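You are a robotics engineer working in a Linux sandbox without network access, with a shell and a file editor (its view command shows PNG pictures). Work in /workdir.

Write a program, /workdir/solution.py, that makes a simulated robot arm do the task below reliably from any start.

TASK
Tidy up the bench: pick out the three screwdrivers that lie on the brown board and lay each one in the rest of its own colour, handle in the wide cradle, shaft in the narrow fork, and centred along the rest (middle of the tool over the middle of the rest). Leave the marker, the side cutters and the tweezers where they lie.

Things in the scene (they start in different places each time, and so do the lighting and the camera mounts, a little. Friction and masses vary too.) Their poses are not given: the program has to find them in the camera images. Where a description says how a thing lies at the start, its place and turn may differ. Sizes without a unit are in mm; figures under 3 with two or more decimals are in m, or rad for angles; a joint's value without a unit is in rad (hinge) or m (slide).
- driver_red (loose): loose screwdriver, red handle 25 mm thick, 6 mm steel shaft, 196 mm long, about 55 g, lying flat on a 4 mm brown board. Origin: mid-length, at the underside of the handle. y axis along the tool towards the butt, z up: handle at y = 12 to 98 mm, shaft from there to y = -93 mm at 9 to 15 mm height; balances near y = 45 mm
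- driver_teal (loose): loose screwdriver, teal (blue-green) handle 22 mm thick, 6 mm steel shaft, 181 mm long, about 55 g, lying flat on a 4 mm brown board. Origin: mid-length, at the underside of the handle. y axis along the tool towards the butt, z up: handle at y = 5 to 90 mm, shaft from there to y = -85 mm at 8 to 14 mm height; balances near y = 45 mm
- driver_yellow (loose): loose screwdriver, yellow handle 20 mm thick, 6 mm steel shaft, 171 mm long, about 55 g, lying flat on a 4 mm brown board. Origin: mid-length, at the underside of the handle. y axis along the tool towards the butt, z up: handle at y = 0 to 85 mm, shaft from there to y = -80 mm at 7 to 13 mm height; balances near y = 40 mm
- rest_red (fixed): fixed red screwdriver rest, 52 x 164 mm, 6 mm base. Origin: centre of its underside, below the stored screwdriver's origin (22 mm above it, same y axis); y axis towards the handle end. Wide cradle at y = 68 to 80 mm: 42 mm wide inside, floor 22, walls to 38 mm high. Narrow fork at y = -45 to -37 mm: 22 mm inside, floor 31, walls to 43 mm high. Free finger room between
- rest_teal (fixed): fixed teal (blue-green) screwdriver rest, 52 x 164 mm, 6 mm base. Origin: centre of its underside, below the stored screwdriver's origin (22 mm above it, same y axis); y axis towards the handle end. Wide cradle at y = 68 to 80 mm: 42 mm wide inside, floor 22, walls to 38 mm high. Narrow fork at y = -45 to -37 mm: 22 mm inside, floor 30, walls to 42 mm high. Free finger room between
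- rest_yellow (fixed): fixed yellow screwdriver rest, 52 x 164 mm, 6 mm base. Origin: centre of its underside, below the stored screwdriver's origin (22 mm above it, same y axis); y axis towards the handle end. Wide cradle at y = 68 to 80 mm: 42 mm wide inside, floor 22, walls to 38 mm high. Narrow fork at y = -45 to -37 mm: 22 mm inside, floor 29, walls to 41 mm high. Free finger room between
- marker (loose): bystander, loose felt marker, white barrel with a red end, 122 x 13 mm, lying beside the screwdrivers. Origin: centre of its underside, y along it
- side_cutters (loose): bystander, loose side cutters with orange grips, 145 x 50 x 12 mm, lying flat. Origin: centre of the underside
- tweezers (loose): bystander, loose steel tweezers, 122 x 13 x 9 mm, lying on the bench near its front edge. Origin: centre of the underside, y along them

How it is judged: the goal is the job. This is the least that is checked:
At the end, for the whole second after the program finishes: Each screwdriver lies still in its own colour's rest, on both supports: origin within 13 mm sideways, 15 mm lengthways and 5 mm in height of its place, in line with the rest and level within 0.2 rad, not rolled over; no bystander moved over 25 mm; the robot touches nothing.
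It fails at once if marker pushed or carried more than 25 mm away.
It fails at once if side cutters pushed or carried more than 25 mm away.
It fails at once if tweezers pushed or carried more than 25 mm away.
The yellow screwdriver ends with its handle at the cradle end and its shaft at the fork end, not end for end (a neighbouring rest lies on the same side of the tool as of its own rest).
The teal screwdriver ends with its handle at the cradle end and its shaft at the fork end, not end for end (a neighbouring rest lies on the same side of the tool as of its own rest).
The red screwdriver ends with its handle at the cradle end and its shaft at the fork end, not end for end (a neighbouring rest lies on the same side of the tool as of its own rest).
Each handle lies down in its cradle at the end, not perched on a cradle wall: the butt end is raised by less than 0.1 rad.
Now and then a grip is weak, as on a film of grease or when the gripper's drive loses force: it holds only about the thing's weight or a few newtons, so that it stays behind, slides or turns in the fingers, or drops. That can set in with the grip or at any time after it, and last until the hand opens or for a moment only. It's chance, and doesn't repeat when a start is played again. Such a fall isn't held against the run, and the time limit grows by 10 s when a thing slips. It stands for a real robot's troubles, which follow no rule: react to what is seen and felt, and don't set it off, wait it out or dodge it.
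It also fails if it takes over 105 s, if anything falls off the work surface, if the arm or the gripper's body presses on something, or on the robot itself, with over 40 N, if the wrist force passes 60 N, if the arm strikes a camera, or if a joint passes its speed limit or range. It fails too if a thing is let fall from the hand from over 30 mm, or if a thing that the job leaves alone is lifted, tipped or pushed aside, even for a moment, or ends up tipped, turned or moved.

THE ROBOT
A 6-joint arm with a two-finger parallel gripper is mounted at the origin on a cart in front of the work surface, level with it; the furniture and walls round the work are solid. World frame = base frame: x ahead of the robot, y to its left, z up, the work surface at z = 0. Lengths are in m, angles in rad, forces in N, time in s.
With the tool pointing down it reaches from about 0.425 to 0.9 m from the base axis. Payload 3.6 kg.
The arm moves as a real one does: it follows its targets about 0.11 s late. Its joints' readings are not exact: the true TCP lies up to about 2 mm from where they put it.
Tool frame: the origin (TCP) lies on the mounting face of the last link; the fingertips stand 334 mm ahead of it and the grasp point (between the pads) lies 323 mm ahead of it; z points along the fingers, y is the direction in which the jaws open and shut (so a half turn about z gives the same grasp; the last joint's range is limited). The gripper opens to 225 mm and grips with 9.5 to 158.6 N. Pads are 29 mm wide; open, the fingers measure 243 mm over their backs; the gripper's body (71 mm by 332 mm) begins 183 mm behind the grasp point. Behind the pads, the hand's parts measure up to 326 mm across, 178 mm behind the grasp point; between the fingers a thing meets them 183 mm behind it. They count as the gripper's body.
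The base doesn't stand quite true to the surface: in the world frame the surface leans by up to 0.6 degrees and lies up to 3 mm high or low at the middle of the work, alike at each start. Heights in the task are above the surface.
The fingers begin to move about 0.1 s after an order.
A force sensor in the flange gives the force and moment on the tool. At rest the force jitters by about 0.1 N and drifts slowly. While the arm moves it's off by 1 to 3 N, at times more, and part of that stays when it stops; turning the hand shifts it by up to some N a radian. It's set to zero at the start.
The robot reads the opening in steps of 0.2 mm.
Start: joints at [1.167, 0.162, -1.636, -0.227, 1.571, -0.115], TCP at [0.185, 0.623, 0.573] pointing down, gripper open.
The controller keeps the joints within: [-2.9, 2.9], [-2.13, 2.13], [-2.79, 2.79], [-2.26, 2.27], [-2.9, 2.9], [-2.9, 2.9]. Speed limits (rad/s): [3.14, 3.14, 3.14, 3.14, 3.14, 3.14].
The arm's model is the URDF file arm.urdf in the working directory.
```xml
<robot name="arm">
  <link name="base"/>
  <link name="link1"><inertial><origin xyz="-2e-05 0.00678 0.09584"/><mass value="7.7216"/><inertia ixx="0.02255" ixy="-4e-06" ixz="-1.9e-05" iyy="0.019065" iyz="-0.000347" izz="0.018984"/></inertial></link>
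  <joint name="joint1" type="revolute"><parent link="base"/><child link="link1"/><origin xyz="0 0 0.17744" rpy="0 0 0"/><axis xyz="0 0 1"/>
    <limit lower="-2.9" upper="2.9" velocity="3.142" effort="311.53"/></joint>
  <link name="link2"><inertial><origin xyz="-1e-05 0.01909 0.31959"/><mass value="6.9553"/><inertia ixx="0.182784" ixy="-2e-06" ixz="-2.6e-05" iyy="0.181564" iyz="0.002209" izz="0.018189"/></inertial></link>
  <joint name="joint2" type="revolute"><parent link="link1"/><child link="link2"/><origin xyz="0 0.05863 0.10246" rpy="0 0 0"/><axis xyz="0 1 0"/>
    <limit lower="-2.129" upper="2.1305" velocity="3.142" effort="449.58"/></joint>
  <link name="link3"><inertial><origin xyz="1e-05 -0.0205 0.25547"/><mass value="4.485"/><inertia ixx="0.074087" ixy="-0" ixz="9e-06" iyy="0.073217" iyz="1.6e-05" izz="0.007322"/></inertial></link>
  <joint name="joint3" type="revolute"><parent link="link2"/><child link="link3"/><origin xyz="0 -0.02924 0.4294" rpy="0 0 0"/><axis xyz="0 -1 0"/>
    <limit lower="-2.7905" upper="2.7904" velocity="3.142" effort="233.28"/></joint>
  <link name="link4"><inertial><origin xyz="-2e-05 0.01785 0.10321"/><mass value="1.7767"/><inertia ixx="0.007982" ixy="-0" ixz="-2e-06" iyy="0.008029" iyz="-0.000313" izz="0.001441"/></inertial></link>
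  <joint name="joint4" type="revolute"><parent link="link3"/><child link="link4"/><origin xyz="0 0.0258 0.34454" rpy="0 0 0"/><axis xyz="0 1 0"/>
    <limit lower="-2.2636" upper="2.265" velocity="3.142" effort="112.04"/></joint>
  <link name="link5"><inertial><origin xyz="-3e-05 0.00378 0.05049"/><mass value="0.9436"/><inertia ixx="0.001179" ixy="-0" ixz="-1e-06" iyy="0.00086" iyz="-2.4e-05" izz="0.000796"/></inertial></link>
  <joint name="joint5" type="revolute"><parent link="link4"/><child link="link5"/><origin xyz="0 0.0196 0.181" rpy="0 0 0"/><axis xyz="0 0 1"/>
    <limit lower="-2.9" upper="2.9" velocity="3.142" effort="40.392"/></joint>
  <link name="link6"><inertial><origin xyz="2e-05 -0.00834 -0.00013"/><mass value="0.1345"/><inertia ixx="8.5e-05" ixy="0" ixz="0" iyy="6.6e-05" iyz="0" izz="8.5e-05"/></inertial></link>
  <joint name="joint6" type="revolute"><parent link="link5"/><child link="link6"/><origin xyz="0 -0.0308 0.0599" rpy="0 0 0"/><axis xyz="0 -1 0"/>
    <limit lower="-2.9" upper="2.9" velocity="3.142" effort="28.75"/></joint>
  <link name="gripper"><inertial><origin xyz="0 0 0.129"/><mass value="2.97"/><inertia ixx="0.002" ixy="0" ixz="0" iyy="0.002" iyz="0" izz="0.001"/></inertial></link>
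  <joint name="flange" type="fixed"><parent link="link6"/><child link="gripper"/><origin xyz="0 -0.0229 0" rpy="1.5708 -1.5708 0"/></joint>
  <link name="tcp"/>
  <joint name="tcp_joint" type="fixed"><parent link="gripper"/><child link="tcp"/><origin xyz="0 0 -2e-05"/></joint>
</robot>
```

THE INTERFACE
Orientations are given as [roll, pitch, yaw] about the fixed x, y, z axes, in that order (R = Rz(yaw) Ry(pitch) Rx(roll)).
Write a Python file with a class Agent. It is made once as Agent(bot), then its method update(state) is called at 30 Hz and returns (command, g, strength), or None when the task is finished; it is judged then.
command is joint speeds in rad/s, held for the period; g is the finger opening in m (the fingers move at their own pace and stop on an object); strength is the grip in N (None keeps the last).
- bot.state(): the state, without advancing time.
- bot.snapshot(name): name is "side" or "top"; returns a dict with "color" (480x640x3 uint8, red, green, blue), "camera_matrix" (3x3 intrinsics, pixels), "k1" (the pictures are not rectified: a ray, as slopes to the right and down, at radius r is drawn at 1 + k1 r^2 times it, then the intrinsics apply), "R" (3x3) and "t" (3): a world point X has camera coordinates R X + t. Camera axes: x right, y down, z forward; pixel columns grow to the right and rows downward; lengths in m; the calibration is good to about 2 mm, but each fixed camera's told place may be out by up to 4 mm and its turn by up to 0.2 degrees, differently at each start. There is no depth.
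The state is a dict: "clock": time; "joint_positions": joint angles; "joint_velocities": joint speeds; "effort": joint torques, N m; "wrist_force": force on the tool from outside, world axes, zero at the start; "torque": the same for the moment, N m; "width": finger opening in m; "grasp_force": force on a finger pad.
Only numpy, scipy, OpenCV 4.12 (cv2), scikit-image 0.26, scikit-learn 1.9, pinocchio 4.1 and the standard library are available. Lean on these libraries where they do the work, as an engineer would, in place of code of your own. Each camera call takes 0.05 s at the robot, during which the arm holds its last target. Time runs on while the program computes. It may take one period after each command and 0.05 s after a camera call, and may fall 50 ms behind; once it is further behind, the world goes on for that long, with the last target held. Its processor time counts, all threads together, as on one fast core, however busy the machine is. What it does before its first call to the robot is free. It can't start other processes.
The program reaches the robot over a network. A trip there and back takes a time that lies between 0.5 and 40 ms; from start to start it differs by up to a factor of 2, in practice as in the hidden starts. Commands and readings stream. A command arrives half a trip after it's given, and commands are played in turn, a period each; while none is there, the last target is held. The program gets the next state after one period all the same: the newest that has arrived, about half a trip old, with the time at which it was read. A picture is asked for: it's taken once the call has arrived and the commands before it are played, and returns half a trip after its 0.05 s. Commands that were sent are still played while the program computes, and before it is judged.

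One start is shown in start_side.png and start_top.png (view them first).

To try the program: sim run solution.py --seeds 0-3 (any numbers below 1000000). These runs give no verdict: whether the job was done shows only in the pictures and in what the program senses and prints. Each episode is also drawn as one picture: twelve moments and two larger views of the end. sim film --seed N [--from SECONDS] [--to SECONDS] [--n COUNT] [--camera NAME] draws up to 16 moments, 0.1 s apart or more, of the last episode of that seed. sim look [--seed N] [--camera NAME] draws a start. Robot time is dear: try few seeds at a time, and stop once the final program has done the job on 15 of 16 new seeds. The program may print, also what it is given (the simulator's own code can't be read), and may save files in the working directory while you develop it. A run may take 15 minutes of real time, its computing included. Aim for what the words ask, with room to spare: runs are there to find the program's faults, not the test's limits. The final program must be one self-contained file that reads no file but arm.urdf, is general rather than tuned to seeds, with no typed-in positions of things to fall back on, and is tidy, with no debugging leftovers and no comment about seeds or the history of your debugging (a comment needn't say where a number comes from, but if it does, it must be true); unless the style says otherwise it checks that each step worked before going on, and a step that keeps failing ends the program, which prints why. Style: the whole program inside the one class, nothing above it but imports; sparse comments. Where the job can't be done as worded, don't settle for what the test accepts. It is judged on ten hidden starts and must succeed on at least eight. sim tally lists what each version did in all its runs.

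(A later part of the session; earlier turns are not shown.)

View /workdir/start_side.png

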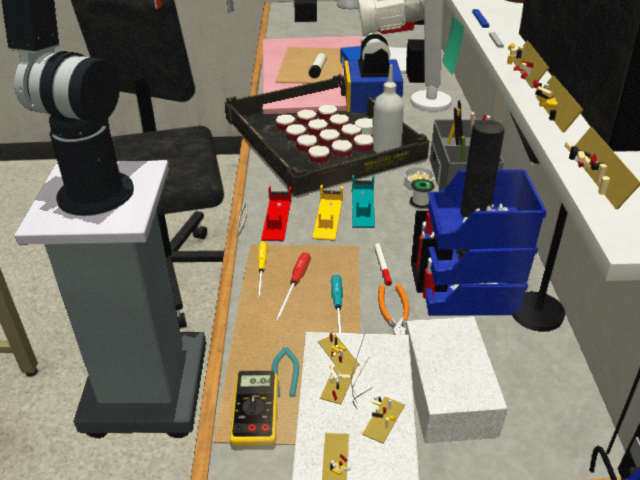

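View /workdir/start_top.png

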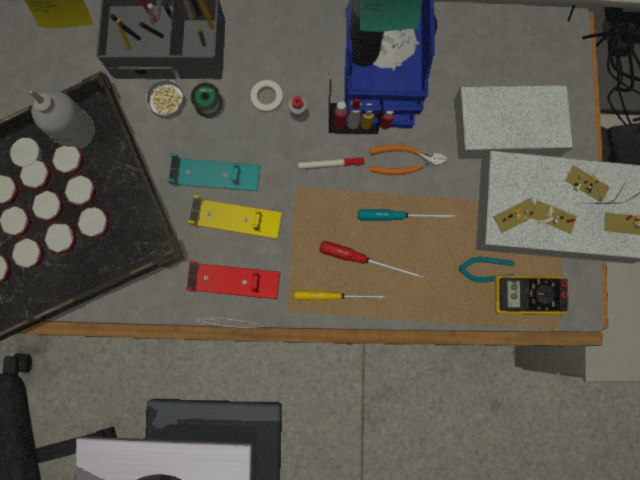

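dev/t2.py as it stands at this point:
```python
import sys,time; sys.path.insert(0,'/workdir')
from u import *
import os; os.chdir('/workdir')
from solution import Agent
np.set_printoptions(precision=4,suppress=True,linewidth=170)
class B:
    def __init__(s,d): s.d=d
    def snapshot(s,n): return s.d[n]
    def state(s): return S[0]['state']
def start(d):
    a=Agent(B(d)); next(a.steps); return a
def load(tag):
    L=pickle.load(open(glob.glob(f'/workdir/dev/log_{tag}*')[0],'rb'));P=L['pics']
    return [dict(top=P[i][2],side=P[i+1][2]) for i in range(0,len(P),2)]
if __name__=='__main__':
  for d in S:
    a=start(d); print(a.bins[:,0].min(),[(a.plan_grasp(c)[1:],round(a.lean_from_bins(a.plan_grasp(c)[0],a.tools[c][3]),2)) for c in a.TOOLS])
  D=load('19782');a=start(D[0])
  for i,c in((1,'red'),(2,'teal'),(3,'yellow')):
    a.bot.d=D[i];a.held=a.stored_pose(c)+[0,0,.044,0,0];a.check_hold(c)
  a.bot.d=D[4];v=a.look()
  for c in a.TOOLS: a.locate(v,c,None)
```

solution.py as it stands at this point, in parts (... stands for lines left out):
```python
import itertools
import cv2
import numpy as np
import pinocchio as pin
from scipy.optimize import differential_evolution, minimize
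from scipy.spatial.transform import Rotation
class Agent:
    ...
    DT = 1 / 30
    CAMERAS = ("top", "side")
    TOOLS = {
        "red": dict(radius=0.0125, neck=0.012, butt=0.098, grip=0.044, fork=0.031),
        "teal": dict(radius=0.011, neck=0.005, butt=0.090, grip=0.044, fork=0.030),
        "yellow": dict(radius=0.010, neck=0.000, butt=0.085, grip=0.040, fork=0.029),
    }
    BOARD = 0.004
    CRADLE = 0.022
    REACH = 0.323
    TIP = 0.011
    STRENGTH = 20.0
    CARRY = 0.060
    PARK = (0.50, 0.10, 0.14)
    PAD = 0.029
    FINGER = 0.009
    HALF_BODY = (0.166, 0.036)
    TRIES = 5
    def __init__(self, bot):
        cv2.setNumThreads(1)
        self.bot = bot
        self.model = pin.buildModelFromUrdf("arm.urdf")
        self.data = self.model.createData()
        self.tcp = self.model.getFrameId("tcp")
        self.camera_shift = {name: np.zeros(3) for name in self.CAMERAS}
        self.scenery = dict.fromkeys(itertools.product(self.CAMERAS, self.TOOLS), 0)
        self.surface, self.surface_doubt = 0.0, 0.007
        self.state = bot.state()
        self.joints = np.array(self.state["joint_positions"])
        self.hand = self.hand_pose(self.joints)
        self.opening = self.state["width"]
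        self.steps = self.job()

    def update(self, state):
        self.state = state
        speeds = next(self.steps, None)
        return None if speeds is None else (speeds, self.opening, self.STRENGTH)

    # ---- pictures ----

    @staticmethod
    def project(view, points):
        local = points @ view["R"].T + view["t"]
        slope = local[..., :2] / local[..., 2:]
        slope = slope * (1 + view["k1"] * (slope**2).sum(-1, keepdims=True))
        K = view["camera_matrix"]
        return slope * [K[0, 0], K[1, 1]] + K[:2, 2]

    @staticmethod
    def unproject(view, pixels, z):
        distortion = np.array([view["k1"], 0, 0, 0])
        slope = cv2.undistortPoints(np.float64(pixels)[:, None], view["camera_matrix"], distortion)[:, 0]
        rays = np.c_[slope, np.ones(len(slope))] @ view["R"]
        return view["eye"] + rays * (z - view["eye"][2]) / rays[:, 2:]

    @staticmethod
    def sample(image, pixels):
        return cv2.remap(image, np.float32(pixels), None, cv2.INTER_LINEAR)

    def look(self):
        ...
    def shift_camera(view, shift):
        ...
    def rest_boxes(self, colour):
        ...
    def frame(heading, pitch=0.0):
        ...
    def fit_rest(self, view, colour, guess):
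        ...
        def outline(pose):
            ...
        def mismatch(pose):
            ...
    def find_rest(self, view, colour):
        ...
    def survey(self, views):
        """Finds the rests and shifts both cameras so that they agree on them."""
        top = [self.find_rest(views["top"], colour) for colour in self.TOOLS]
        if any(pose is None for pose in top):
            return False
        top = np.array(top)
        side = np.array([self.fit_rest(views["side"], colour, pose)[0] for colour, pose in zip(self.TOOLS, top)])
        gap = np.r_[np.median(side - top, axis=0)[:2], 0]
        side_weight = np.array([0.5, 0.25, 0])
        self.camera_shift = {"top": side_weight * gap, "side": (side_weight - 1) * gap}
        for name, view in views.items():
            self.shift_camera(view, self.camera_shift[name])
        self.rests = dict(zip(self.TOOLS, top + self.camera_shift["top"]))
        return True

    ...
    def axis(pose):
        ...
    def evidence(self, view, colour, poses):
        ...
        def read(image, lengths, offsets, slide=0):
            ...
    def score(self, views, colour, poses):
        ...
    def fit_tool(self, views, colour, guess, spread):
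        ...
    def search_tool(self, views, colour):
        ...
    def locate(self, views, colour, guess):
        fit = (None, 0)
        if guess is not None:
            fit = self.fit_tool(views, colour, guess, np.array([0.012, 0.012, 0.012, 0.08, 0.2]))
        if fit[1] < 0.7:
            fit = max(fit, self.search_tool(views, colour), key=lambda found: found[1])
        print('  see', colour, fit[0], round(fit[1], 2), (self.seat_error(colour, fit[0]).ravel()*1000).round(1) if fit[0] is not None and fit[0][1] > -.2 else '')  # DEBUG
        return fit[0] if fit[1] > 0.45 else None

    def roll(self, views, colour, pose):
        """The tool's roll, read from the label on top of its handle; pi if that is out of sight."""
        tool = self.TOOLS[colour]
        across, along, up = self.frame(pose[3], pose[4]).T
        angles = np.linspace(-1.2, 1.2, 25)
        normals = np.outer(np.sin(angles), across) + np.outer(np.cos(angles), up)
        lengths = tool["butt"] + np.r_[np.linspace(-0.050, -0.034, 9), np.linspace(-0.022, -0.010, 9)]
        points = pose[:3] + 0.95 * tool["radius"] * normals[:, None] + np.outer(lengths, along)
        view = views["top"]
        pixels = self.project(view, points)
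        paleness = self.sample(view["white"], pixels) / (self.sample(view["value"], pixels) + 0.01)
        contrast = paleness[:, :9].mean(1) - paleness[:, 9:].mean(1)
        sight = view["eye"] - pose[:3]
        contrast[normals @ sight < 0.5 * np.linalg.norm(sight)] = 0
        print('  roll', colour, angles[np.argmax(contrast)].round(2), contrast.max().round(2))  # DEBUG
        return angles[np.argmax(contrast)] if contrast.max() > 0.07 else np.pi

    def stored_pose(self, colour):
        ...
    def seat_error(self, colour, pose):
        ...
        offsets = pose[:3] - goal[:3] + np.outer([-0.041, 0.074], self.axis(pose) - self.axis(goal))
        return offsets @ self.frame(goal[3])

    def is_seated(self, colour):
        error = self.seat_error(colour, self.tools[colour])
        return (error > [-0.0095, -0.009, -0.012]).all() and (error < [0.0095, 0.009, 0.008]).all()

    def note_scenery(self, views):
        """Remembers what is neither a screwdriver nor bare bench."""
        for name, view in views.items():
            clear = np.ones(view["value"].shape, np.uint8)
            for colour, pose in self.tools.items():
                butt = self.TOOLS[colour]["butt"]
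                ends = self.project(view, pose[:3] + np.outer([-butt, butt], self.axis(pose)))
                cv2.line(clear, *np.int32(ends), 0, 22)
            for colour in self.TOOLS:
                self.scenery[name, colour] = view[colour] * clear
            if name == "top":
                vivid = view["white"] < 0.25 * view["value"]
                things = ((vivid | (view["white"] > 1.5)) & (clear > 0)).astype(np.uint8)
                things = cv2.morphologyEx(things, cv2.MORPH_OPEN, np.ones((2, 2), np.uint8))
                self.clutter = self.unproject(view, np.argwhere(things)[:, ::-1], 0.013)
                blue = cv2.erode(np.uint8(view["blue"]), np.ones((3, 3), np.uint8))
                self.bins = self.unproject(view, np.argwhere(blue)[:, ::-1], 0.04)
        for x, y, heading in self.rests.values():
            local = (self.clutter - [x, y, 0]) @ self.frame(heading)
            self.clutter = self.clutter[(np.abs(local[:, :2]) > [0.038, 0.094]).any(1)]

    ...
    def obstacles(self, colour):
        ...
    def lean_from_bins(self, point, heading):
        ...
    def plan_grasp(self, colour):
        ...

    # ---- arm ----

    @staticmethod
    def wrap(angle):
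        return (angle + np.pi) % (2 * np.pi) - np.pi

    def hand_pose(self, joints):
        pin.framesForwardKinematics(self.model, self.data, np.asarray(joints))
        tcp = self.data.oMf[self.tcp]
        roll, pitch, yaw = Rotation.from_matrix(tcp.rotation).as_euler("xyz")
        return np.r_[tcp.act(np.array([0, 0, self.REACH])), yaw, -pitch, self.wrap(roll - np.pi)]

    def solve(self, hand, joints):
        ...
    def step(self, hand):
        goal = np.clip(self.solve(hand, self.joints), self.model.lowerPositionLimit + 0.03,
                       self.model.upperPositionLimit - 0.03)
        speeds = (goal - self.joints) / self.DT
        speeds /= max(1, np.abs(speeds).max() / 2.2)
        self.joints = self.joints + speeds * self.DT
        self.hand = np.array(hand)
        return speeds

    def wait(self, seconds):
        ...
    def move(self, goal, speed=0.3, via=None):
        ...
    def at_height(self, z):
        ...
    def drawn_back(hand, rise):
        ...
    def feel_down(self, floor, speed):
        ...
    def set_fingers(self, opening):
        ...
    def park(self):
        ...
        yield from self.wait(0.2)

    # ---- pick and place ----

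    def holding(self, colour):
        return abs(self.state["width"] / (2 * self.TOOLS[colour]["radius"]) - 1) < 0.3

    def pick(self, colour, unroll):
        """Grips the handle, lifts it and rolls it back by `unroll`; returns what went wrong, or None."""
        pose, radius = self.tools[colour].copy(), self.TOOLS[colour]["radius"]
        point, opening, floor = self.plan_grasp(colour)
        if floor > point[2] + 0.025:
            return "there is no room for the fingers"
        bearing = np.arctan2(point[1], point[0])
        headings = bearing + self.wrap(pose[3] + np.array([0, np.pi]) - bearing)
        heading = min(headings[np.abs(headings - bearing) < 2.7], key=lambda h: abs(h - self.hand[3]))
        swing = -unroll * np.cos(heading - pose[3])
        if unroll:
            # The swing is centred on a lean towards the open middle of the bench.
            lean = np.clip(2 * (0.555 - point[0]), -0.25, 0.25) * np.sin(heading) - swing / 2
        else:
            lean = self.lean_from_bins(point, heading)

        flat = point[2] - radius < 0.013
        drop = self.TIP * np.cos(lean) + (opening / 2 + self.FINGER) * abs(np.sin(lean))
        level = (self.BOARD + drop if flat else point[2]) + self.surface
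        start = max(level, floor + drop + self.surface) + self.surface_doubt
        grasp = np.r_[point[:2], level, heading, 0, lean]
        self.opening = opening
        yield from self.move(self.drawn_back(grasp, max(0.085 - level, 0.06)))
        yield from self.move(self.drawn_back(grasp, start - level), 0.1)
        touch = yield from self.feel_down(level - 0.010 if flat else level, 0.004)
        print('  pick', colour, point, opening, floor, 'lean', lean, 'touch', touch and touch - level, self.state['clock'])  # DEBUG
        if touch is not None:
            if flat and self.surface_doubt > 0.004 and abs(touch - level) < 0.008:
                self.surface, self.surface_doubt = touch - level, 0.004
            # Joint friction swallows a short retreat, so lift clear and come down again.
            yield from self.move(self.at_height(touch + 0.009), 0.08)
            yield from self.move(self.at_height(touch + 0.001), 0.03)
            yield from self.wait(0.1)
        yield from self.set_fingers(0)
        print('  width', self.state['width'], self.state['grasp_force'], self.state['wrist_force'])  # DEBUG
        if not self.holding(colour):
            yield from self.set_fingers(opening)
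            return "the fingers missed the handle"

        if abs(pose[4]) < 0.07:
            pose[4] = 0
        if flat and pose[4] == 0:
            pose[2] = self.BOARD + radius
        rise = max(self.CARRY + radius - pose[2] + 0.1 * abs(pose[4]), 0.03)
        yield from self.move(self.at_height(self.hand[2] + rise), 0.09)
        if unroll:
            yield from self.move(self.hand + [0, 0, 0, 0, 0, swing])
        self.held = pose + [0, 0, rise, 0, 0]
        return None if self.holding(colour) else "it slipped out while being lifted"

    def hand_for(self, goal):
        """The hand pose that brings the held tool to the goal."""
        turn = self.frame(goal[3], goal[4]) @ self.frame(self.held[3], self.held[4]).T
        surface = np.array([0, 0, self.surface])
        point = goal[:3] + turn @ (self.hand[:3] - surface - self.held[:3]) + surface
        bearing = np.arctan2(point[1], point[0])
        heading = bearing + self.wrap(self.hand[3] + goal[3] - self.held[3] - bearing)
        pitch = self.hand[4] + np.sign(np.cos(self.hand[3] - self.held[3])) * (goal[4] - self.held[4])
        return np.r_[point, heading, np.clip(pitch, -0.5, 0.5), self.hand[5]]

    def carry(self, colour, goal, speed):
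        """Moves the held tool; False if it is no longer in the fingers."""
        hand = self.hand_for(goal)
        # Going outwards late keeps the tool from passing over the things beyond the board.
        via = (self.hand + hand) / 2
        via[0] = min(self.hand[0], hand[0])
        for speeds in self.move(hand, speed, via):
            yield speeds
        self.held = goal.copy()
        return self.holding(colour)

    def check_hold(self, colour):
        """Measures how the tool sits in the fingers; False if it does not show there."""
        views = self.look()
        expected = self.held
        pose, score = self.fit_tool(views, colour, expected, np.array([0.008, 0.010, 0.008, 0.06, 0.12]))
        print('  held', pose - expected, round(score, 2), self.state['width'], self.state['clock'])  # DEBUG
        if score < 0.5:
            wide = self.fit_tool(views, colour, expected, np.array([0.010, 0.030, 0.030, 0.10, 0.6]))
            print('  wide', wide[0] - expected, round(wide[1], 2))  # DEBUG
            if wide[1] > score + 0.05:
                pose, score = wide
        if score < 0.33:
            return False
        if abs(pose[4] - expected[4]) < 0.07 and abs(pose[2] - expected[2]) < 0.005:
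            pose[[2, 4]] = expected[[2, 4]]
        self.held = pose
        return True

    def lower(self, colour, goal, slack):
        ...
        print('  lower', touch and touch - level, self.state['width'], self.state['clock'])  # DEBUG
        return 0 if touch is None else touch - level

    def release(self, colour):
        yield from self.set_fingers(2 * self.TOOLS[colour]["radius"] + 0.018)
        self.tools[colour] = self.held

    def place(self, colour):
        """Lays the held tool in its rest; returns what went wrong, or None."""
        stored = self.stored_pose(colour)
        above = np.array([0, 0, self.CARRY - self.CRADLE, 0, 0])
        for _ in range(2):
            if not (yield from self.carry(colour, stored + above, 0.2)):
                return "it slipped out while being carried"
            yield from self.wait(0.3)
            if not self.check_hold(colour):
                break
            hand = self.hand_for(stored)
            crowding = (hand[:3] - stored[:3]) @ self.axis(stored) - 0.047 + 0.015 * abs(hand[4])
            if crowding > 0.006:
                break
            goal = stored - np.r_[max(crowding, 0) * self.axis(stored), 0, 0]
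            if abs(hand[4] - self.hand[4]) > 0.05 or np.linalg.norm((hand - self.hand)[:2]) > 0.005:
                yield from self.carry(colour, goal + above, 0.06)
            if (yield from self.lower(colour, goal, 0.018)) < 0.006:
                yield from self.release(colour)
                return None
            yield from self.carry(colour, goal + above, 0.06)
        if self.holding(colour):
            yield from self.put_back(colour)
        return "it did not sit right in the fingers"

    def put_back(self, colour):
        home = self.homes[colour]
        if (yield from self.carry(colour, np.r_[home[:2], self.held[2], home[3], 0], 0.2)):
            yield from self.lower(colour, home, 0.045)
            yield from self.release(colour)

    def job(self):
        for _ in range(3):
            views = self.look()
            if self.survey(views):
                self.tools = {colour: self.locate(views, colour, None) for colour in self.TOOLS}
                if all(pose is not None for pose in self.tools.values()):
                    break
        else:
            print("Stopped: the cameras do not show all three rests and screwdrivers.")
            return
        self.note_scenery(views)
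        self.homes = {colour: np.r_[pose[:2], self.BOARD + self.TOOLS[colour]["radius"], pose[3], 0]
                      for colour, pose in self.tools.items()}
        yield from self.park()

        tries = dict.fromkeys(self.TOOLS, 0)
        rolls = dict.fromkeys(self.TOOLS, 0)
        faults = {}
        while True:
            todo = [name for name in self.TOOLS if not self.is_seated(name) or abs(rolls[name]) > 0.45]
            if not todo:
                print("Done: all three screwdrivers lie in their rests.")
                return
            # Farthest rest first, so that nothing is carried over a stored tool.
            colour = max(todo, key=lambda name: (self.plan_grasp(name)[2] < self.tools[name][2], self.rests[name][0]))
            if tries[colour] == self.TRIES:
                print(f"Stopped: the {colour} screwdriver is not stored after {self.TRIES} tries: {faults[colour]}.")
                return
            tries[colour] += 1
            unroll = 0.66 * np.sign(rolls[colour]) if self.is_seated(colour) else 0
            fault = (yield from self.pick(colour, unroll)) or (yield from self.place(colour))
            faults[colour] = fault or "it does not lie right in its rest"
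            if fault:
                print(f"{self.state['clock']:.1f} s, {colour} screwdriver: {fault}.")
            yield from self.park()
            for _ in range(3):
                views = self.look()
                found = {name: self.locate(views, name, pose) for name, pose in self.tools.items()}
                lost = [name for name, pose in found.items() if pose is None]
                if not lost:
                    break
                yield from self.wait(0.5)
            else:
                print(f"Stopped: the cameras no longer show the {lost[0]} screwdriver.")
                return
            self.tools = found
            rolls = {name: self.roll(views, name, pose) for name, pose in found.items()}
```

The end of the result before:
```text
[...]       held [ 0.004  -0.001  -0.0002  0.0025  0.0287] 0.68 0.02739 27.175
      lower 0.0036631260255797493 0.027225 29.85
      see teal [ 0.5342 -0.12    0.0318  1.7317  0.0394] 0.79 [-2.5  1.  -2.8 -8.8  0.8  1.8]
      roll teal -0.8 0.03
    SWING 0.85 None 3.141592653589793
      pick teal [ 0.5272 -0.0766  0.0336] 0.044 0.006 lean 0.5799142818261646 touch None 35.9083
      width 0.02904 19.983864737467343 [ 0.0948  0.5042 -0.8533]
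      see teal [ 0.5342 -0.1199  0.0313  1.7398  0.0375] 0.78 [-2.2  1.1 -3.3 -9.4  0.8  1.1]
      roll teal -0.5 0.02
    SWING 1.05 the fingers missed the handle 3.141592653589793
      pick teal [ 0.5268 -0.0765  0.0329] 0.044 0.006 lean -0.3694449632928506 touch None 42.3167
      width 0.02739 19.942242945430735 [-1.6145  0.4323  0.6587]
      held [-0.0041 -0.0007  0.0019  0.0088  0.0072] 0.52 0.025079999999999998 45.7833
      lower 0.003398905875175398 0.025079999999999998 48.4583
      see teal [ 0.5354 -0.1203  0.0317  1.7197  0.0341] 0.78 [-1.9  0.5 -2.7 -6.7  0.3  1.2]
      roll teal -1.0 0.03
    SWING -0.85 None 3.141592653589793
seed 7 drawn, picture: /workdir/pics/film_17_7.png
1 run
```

```bash
cd /workdir; sim film --seed 7 --from 51.2 --to 52.68 --n 8; ls -t pics | head -2
```

View /workdir/pics/film_17_7.png

```text
picture: /workdir/pics/part_1_7.png
part_1_7.png
film_17_7.png
```

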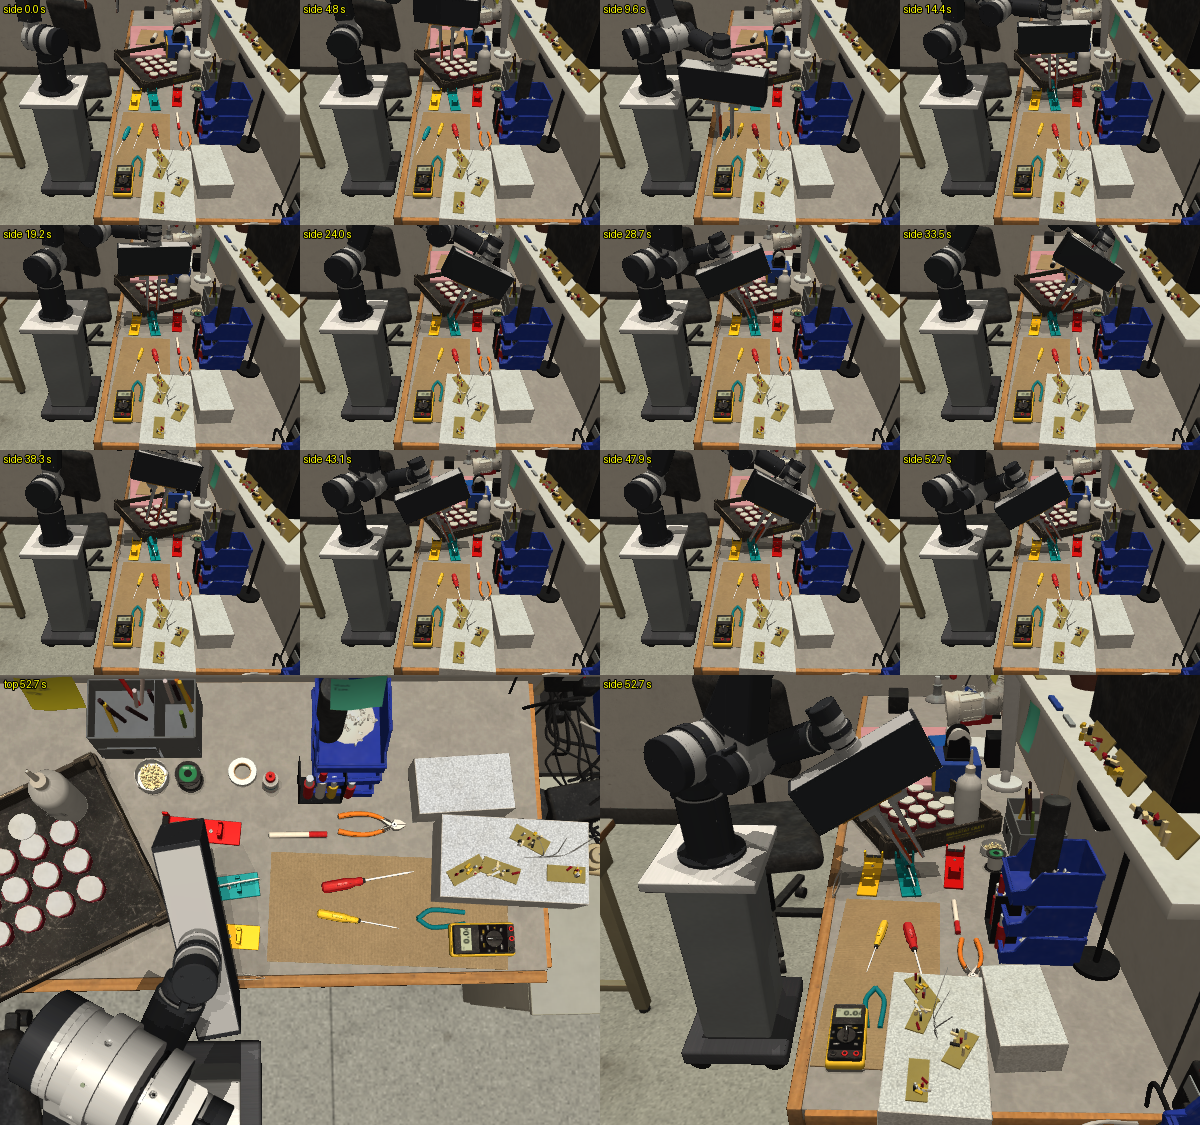

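```bash
cd /workdir/dev; cat > t3.py <<'E'
from t2 import *
import pinocchio as pin, io, contextlib
with contextlib.redirect_stdout(io.StringIO()): a=start(S[0])
def clr(h):
    q=a.joints.copy(); h=np.array(h,float)
    for t in np.linspace(0,1,20): q=a.solve(a.hand+(h-a.hand)*t,q)
    pin.framesForwardKinematics(a.model,a.data,q); T=a.data.oMf[a.tcp]; out=[]
    for i,p1 in((3,[0,0,.3445]),(2,[0,0,.43]),(4,[0,0,.1])):
        P=np.array([T.actInv(a.data.oMi[i].act(np.array(p1)*t)) for t in np.linspace(0,1,40)])
        out.append(np.linalg.norm(np.maximum(np.abs(P-[0,0,.09])-[.036,.166,.05],0),axis=1).min())
    return np.round(out,3),q.round(2)
for h in [(.527-.03,-.077,.093,1.73,0,-.474),(.527,-.077,.04,1.73,0,-.474),(.527-.023,-.077,.093,1.73,0,-.37),(.527,-.077,.033,1.73,0,-.37)]+[(x,-.06,z,hd,0,l) for x,l in((.42,0),(.42,-.1),(.42,-.17),(.42,-.25),(.42,.6),(.68,-.6),(.54,-.3),(.54,.6)) for z,hd in ((.03,1.4),(.09,1.4),(.03,1.7))]+[(.5,.1,.14,1.57,0,0),(.5,.1,.14,-2,0,0),(.41,-.3,.015,1.3,0,0),(.41,-.3,.015,.9,0,0)]:
    print(h,*clr(h))
E
python t3.py
```

```text
(0.497, -0.077, 0.093, 1.73, 0, -0.474) [0.139 0.221 0.104] [-0.53  0.36 -2.9  -2.07  1.86 -2.2 ]
(0.527, -0.077, 0.04, 1.73, 0, -0.474) [0.136 0.233 0.103] [-0.49  0.75 -2.85 -2.42  1.85 -2.16]
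(0.504, -0.077, 0.093, 1.73, 0, -0.37) [0.133 0.252 0.101] [-0.46  0.14 -2.75 -1.63  1.78 -2.15]
(0.527, -0.077, 0.033, 1.73, 0, -0.37) [0.132 0.263 0.1  ] [-0.43  0.52 -2.75 -2.02  1.77 -2.13]
(0.42, -0.06, 0.03, 1.4, 0, 0) [0.123 0.249 0.094] [-0.32  0.03 -2.61 -1.07  1.57 -1.72]
(0.42, -0.06, 0.09, 1.4, 0, 0) [0.123 0.25  0.094] [-0.32 -0.17 -2.5  -0.76  1.57 -1.72]
(0.42, -0.06, 0.03, 1.7, 0, 0) [0.121 0.253 0.094] [-0.32  0.03 -2.61 -1.07  1.57 -2.02]
(0.42, -0.06, 0.03, 1.4, 0, -0.1) [0.123 0.22  0.094] [-0.33  0.07 -2.75 -1.35  1.59 -1.73]
(0.42, -0.06, 0.09, 1.4, 0, -0.1) [0.123 0.228 0.094] [-0.33 -0.2  -2.63 -0.95  1.59 -1.73]
(0.42, -0.06, 0.03, 1.7, 0, -0.1) [0.123 0.227 0.095] [-0.36  0.06 -2.74 -1.32  1.62 -2.06]
(0.42, -0.06, 0.03, 1.4, 0, -0.17) [0.124 0.2   0.094] [-0.35  0.17 -2.85 -1.62  1.6  -1.74]
(0.42, -0.06, 0.09, 1.4, 0, -0.17) [0.124 0.21  0.094] [-0.35 -0.2  -2.72 -1.11  1.6  -1.74]
(0.42, -0.06, 0.03, 1.7, 0, -0.17) [0.126 0.209 0.097] [-0.4   0.14 -2.83 -1.55  1.66 -2.09]
(0.42, -0.06, 0.03, 1.4, 0, -0.25) [0.124 0.172 0.095] [-0.36  0.45 -2.98 -2.1   1.62 -1.76]
(0.42, -0.06, 0.09, 1.4, 0, -0.25) [0.124 0.187 0.095] [-0.36 -0.15 -2.83 -1.35  1.62 -1.76]
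(0.42, -0.06, 0.03, 1.7, 0, -0.25) [0.129 0.189 0.099] [-0.44  0.34 -2.95 -1.93  1.7  -2.13]
(0.42, -0.06, 0.03, 1.4, 0, 0.6) [0.12  0.361 0.093] [-0.27  0.37 -1.83 -0.03  1.52 -1.65]
(0.42, -0.06, 0.09, 1.4, 0, 0.6) [0.12  0.352 0.093] [-0.27  0.3  -1.74  0.13  1.52 -1.65]
(0.42, -0.06, 0.03, 1.7, 0, 0.6) [0.117 0.359 0.09 ] [-0.17  0.36 -1.86 -0.07  1.4  -1.82]
(0.68, -0.06, 0.03, 1.4, 0, -0.6) [0.122 0.32  0.094] [-0.21  0.92 -2.44 -2.39  1.59 -1.6 ]
(0.68, -0.06, 0.09, 1.4, 0, -0.6) [0.122 0.325 0.094] [-0.21  0.7  -2.47 -2.2   1.59 -1.6 ]
(0.68, -0.06, 0.03, 1.7, 0, -0.6) [0.129 0.327 0.099] [-0.34  0.88 -2.45 -2.31  1.83 -1.97]
(0.54, -0.06, 0.03, 1.4, 0, -0.3) [0.123 0.276 0.094] [-0.27  0.47 -2.67 -1.86  1.6  -1.66]
(0.54, -0.06, 0.09, 1.4, 0, -0.3) [0.123 0.284 0.094] [-0.27  0.18 -2.61 -1.52  1.6  -1.66]
(0.54, -0.06, 0.03, 1.7, 0, -0.3) [0.126 0.282 0.097] [-0.34  0.43 -2.66 -1.79  1.71 -2.03]
(0.54, -0.06, 0.03, 1.4, 0, 0.6) [0.12  0.417 0.093] [-0.23  0.61 -1.43  0.13  1.54 -1.62]
(0.54, -0.06, 0.09, 1.4, 0, 0.6) [0.12  0.401 0.093] [-0.23  0.55 -1.34  0.28  1.54 -1.62]
(0.54, -0.06, 0.03, 1.7, 0, 0.6) [0.117 0.415 0.091] [-0.14  0.6  -1.46  0.1   1.42 -1.8 ]
(0.5, 0.1, 0.14, 1.57, 0, 0) [0.12  0.339 0.094] [ 0.05 -0.05 -2.21 -0.59  1.57 -1.52]
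(0.5, 0.1, 0.14, -2, 0, 0) [0.151 0.348 0.105] [ 0.05 -0.05 -2.21 -0.59  1.57  2.05]
(0.41, -0.3, 0.015, 1.3, 0, 0) [0.122 0.328 0.095] [-0.78  0.24 -2.42 -1.09  1.57 -2.08]
(0.41, -0.3, 0.015, 0.9, 0, 0) [0.122 0.322 0.094] [-0.78  0.24 -2.42 -1.09  1.57 -1.68]
```

```bash
cd /workdir; python - <<'E'
s=open('solution.py').read()
def rep(a,b,n=1):
    global s
    assert s.count(a)==n,(a,s.count(a))
    s=s.replace(a,b)
def between(a,b,new):
    global s
    i=s.index(a); j=s.index(b,i) if b else len(s)
    s=s[:i]+new+s[j:]
rep('''        speeds = next(self.steps, None)
''','''        try:
            speeds = next(self.steps, None)
        except RuntimeError as reason:
            print(f"Stopped: {reason}.")
            return None
''')
rep("    TRIES = 5\n","    TURNING_LEANS = (0.58, -0.36)\n    TRIES = 7\n")
rep("        self.surface, self.surface_doubt","        self.rests, self.tools, self.homes = {}, {}, {}\n        self.clutter = self.bins = self.held = self.middle = None\n        self.surface, self.surface_doubt")
rep('''self.camera_shift["top"]))
''','''self.camera_shift["top"]))
        self.middle = sorted(self.rests, key=lambda colour: self.rests[colour][0])[1]
''')
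between("    def roll(self","    def note_scenery",'''    def label_up(self, view, colour):
        """Whether the pale label on top of the handle shows; it does not once the tool has rolled over."""
        tool, pose = self.TOOLS[colour], self.tools[colour]
        across, along, up = self.frame(pose[3], pose[4]).T
        angles = np.linspace(-0.6, 0.6, 13)
        normals = np.outer(np.sin(angles), across) + np.outer(np.cos(angles), up)
        lengths = tool["butt"] + np.r_[np.linspace(-0.050, -0.034, 9), np.linspace(-0.022, -0.010, 9)]
        pixels = self.project(view, pose[:3] + 0.95 * tool["radius"] * normals[:, None] + np.outer(lengths, along))
        paleness = self.sample(view["white"], pixels) / (self.sample(view["value"], pixels) + 0.01)
        contrast = paleness[:, :9].mean(1) - paleness[:, 9:].mean(1)
        print('  label', colour, angles[np.argmax(contrast)].round(2), contrast.max().round(2))  # DEBUG
        return contrast.max() > 0.07

    def seated_pose(self, colour, rest):
        x, y, heading = self.rests[rest]
        return np.array([x, y, self.CRADLE + self.TOOLS[colour]["radius"], heading, 0])

    def is_seated(self, colour, rest):
        """Checks the tool's offsets (across, along, up) at the fork and at the cradle."""
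        pose, goal = self.tools[colour], self.seated_pose(colour, rest)
        offsets = pose[:3] - goal[:3] + np.outer([-0.041, 0.074], self.axis(pose) - self.axis(goal))
        offsets = offsets @ self.frame(goal[3])
        if abs(offsets).max() < .03 and rest == colour: print('  seat', colour, (offsets.ravel() * 1000).round(1))  # DEBUG
        return (offsets > [-0.010, -0.009, -0.012]).all() and (offsets < [0.010, 0.009, 0.008]).all()

''')
between("        print('  see'","        return fit[0] if","        print('  see', colour, fit[0], round(fit[1], 2))  # DEBUG\n")
between("        goal = np.clip(self.solve","        speeds = (goal",'''        goal = self.solve(hand, self.joints)
        low, high = self.model.lowerPositionLimit + 0.02, self.model.upperPositionLimit - 0.02
        if (goal < low - 0.01).any() or (goal > high + 0.01).any():
            raise RuntimeError("the move is out of the arm's reach")
        goal = np.clip(goal, low, high)
''')
rep('''        return abs(self.state["width"] / (2 * self.TOOLS[colour]["radius"]) - 1) < 0.3
''','''        return 0.7 < self.state["width"] / (2 * self.TOOLS[colour]["radius"]) < 1.5
''')
rep('''    def pick(self, colour, unroll):
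        """Grips the handle, lifts it and rolls it back by `unroll`; returns what went wrong, or None."""''','''    def pick(self, colour, outward_lean):
        """Grips the handle and lifts it; returns what went wrong, or None."""''')
between("        bearing = np.arctan2(point[1], point[0])\n        headings","        flat = point",'''        shoulder = self.solve(np.r_[point, np.pi / 2, 0, 0], self.joints)[0]
        headings = shoulder + self.wrap(pose[3] + np.array([0, np.pi]) - shoulder)
        heading = min(headings[np.abs(headings - shoulder) < 2.75], key=lambda h: abs(h - self.hand[3]))
        lean = outward_lean * np.sign(heading) or self.lean_from_bins(point, heading)

''')
rep("        shoulder = self.solve(np.r_[point, np.pi / 2, 0, 0], self.joints)[0]\n","        shoulder = self.shoulder_angle(point)\n")
rep('''    def hand_pose(self''','''    @staticmethod
    def shoulder_angle(point):
        """The first joint's angle over a point, which is the middle of the hand's range of headings."""
        return np.arctan2(point[1], point[0]) - np.arcsin(0.075 / np.hypot(point[0], point[1]))

    def hand_pose(self''')
rep('''        if unroll:
            yield from self.move(self.hand + [0, 0, 0, 0, 0, swing])
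''','')
rep('''        bearing = np.arctan2(point[1], point[0])
        heading = bearing + self.wrap(self.hand[3] + goal[3] - self.held[3] - bearing)
''','''        shoulder = self.shoulder_angle(point)
        heading = shoulder + self.wrap(self.hand[3] + goal[3] - self.held[3] - shoulder)
''')
between("    def carry(self","    def check_hold",'''    def carry(self, colour, goal, speed, outward_lean=None):
        """Moves the held tool; False if it is no longer in the fingers."""
        hand = self.hand_for(goal)
        if outward_lean is not None:
            hand[5] = outward_lean * np.sign(hand[3])
        via = (self.hand + hand) / 2
        if abs(hand[1] - self.hand[1]) > 0.1:
            # Line up early, but keep from passing over the things beyond the board.
            via[0] = min(self.rests[self.middle][0], hand[0])
        yield from self.move(hand, speed, via)
        self.held = goal.copy()
        return self.holding(colour)

''')
between("    def place(self","        above =",'''    def place(self, colour, rest, outward_lean):
        """Lays the held tool in a rest; returns what went wrong, or None."""
        stored = self.seated_pose(colour, rest)
        # A handle set down leaning tips over towards the lean.
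        stored[0] -= 0.012 * outward_lean
''')
rep("stored + above, 0.2))","stored + above, 0.2, outward_lean))")
between("    def put_back",None,'''    def put_back(self, colour):
        home = self.homes[colour]
        lean = self.lean_from_bins(home[:3] + self.TOOLS[colour]["grip"] * self.axis(home), home[3])
        if (yield from self.carry(colour, np.r_[home[:2], self.held[2], home[3], 0], 0.2, lean)):
            yield from self.lower(colour, home, 0.045)
            yield from self.release(colour)

    # ---- the job ----

    def find_tools(self):
        """Updates the tools' poses, and the first time the rests too; returns the pictures."""
        for _ in range(3):
            views = self.look()
            missing = ["rests"]
            if self.rests or self.survey(views):
                found = {colour: self.locate(views, colour, self.tools.get(colour)) for colour in self.TOOLS}
                missing = [f"{colour} screwdriver" for colour, pose in found.items() if pose is None]
            if not missing:
                self.tools = found
                return views
            yield from self.wait(0.5)
        raise RuntimeError(f"the cameras do not show the {missing[0]}")

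    def urgency(self, colour):
        """Tools that the fingers can get at come first; the middle rest is kept free the longest."""
        return self.plan_grasp(colour)[2] < self.tools[colour][2], colour != self.middle, self.rests[colour][0]

    def store(self, colour, rolled):
        """One move towards storing a tool. A rolled one goes to the middle rest for quarter turns."""
        rest = self.middle if rolled else colour
        if any(self.is_seated(other, rest) for other in self.TOOLS if other != colour):
            raise RuntimeError(f"the {colour} screwdriver needs the {rest} rest, which is taken")
        leans = self.TURNING_LEANS if rolled and self.is_seated(colour, rest) else (0, 0)
        return (yield from self.pick(colour, leans[0])) or (yield from self.place(colour, rest, leans[1]))

    def job(self):
        self.note_scenery((yield from self.find_tools()))
        self.homes = {colour: np.r_[pose[:2], self.BOARD + self.TOOLS[colour]["radius"], pose[3], 0]
                      for colour, pose in self.tools.items()}
        yield from self.park()

        faults = {colour: [] for colour in self.TOOLS}
        rolled = set()
        while todo := [name for name in self.TOOLS if name in rolled or not self.is_seated(name, name)]:
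            colour = max(todo, key=self.urgency)
            if len(faults[colour]) == self.TRIES:
                raise RuntimeError(f"the {colour} screwdriver is not stored after {self.TRIES} tries: {faults[colour][-1]}")
            fault = yield from self.store(colour, colour in rolled)
            yield from self.park()
            views = yield from self.find_tools()
            rolled = {name for name in self.TOOLS if not self.label_up(views["top"], name)}
            if colour in rolled:
                fault = fault or "it is rolled over"
            if not self.is_seated(colour, colour):
                fault = fault or "it does not lie right in its own rest"
            if fault:
                faults[colour].append(fault)
                print(f"{self.state['clock']:.1f} s, {colour} screwdriver: {fault}.")
        print("Done: all three screwdrivers lie in their rests.")
''')
open('solution.py','w').write(s)
E
cat > dev/t4.py <<'E'
from t2 import *
import io,contextlib
ims=[]
for d in S+[load(t)[0] for t in ('20202','20239')]:
    with contextlib.redirect_stdout(io.StringIO()): a=start(d)
    v=a.look(); out=[]
    im=d['top']['color'].copy(); p=a.project(v['top'],a.clutter).round().astype(int).clip(0,[639,479]); im[p[:,1],p[:,0]]=(255,0,255); ims.append(im[100:360,120:520])
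    for c in a.TOOLS:
        e={}
        for n in a.CAMERAS:
            m=np.zeros((480,640),'uint8');p=a.tools[c];b=a.TOOLS[c]['butt']
            cv2.line(m,*np.int32(a.project(v[n],p[:3]+np.outer([-b,b],a.axis(p)))),255,22)
            e[n]=dict(d[n],color=cv2.inpaint(d[n]['color'],m,3,cv2.INPAINT_TELEA))
        a.bot.d=e; p,sc=a.search_tool(a.look(),c); out.append((c,round(sc,2),p[:2].round(2).tolist()))
    print(out)
cv2.imwrite('dev/a.png',np.vstack([np.hstack(ims[i:i+4]) for i in (0,4)])[...,::-1])
E
cd dev; OMP_NUM_THREADS=1 python t4.py | sed 's/np.float..//g'
```

View /workdir/dev/a.png

```text
[('red', (0.23), [0.56, -0.22]), ('teal', (0.33), [0.64, -0.2]), ('yellow', (0.26), [0.48, -0.02])]
[('red', (0.29), [0.66, -0.21]), ('teal', (0.32), [0.5, -0.5]), ('yellow', (0.28), [0.44, -0.15])]
[('red', (0.25), [0.5, -0.03]), ('teal', (0.33), [0.67, -0.2]), ('yellow', (0.27), [0.42, -0.14])]
[('red', (0.23), [0.43, -0.11]), ('teal', (0.27), [0.54, -0.15]), ('yellow', (0.29), [0.64, -0.07])]
[('red', (0.21), [0.42, -0.1]), ('teal', (0.28), [0.53, -0.23]), ('yellow', (0.3), [0.65, -0.11])]
[('red', (0.28), [0.68, -0.2]), ('teal', (0.21), [0.43, -0.02]), ('yellow', (0.29), [0.56, -0.25])]
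[('red', (0.24), [0.68, -0.17]), ('teal', (0.41), [0.49, -0.49]), ('yellow', (0.34), [0.56, -0.23])]
[('red', (0.25), [0.66, -0.07]), ('teal', (0.26), [0.48, -0.02]), ('yellow', (0.33), [0.45, -0.12])]
[('red', (0.28), [0.68, -0.2]), ('teal', (0.21), [0.43, -0.02]), ('yellow', (0.29), [0.56, -0.25])]
[('red', (0.24), [0.68, -0.17]), ('teal', (0.41), [0.49, -0.49]), ('yellow', (0.34), [0.56, -0.23])]
Traceback (most recent call last):
  File "<stdin>", line 18, in <module>
  File "<stdin>", line 4, in rep
AssertionError: ('        self.surface, self.surface_doubt', 2)
```

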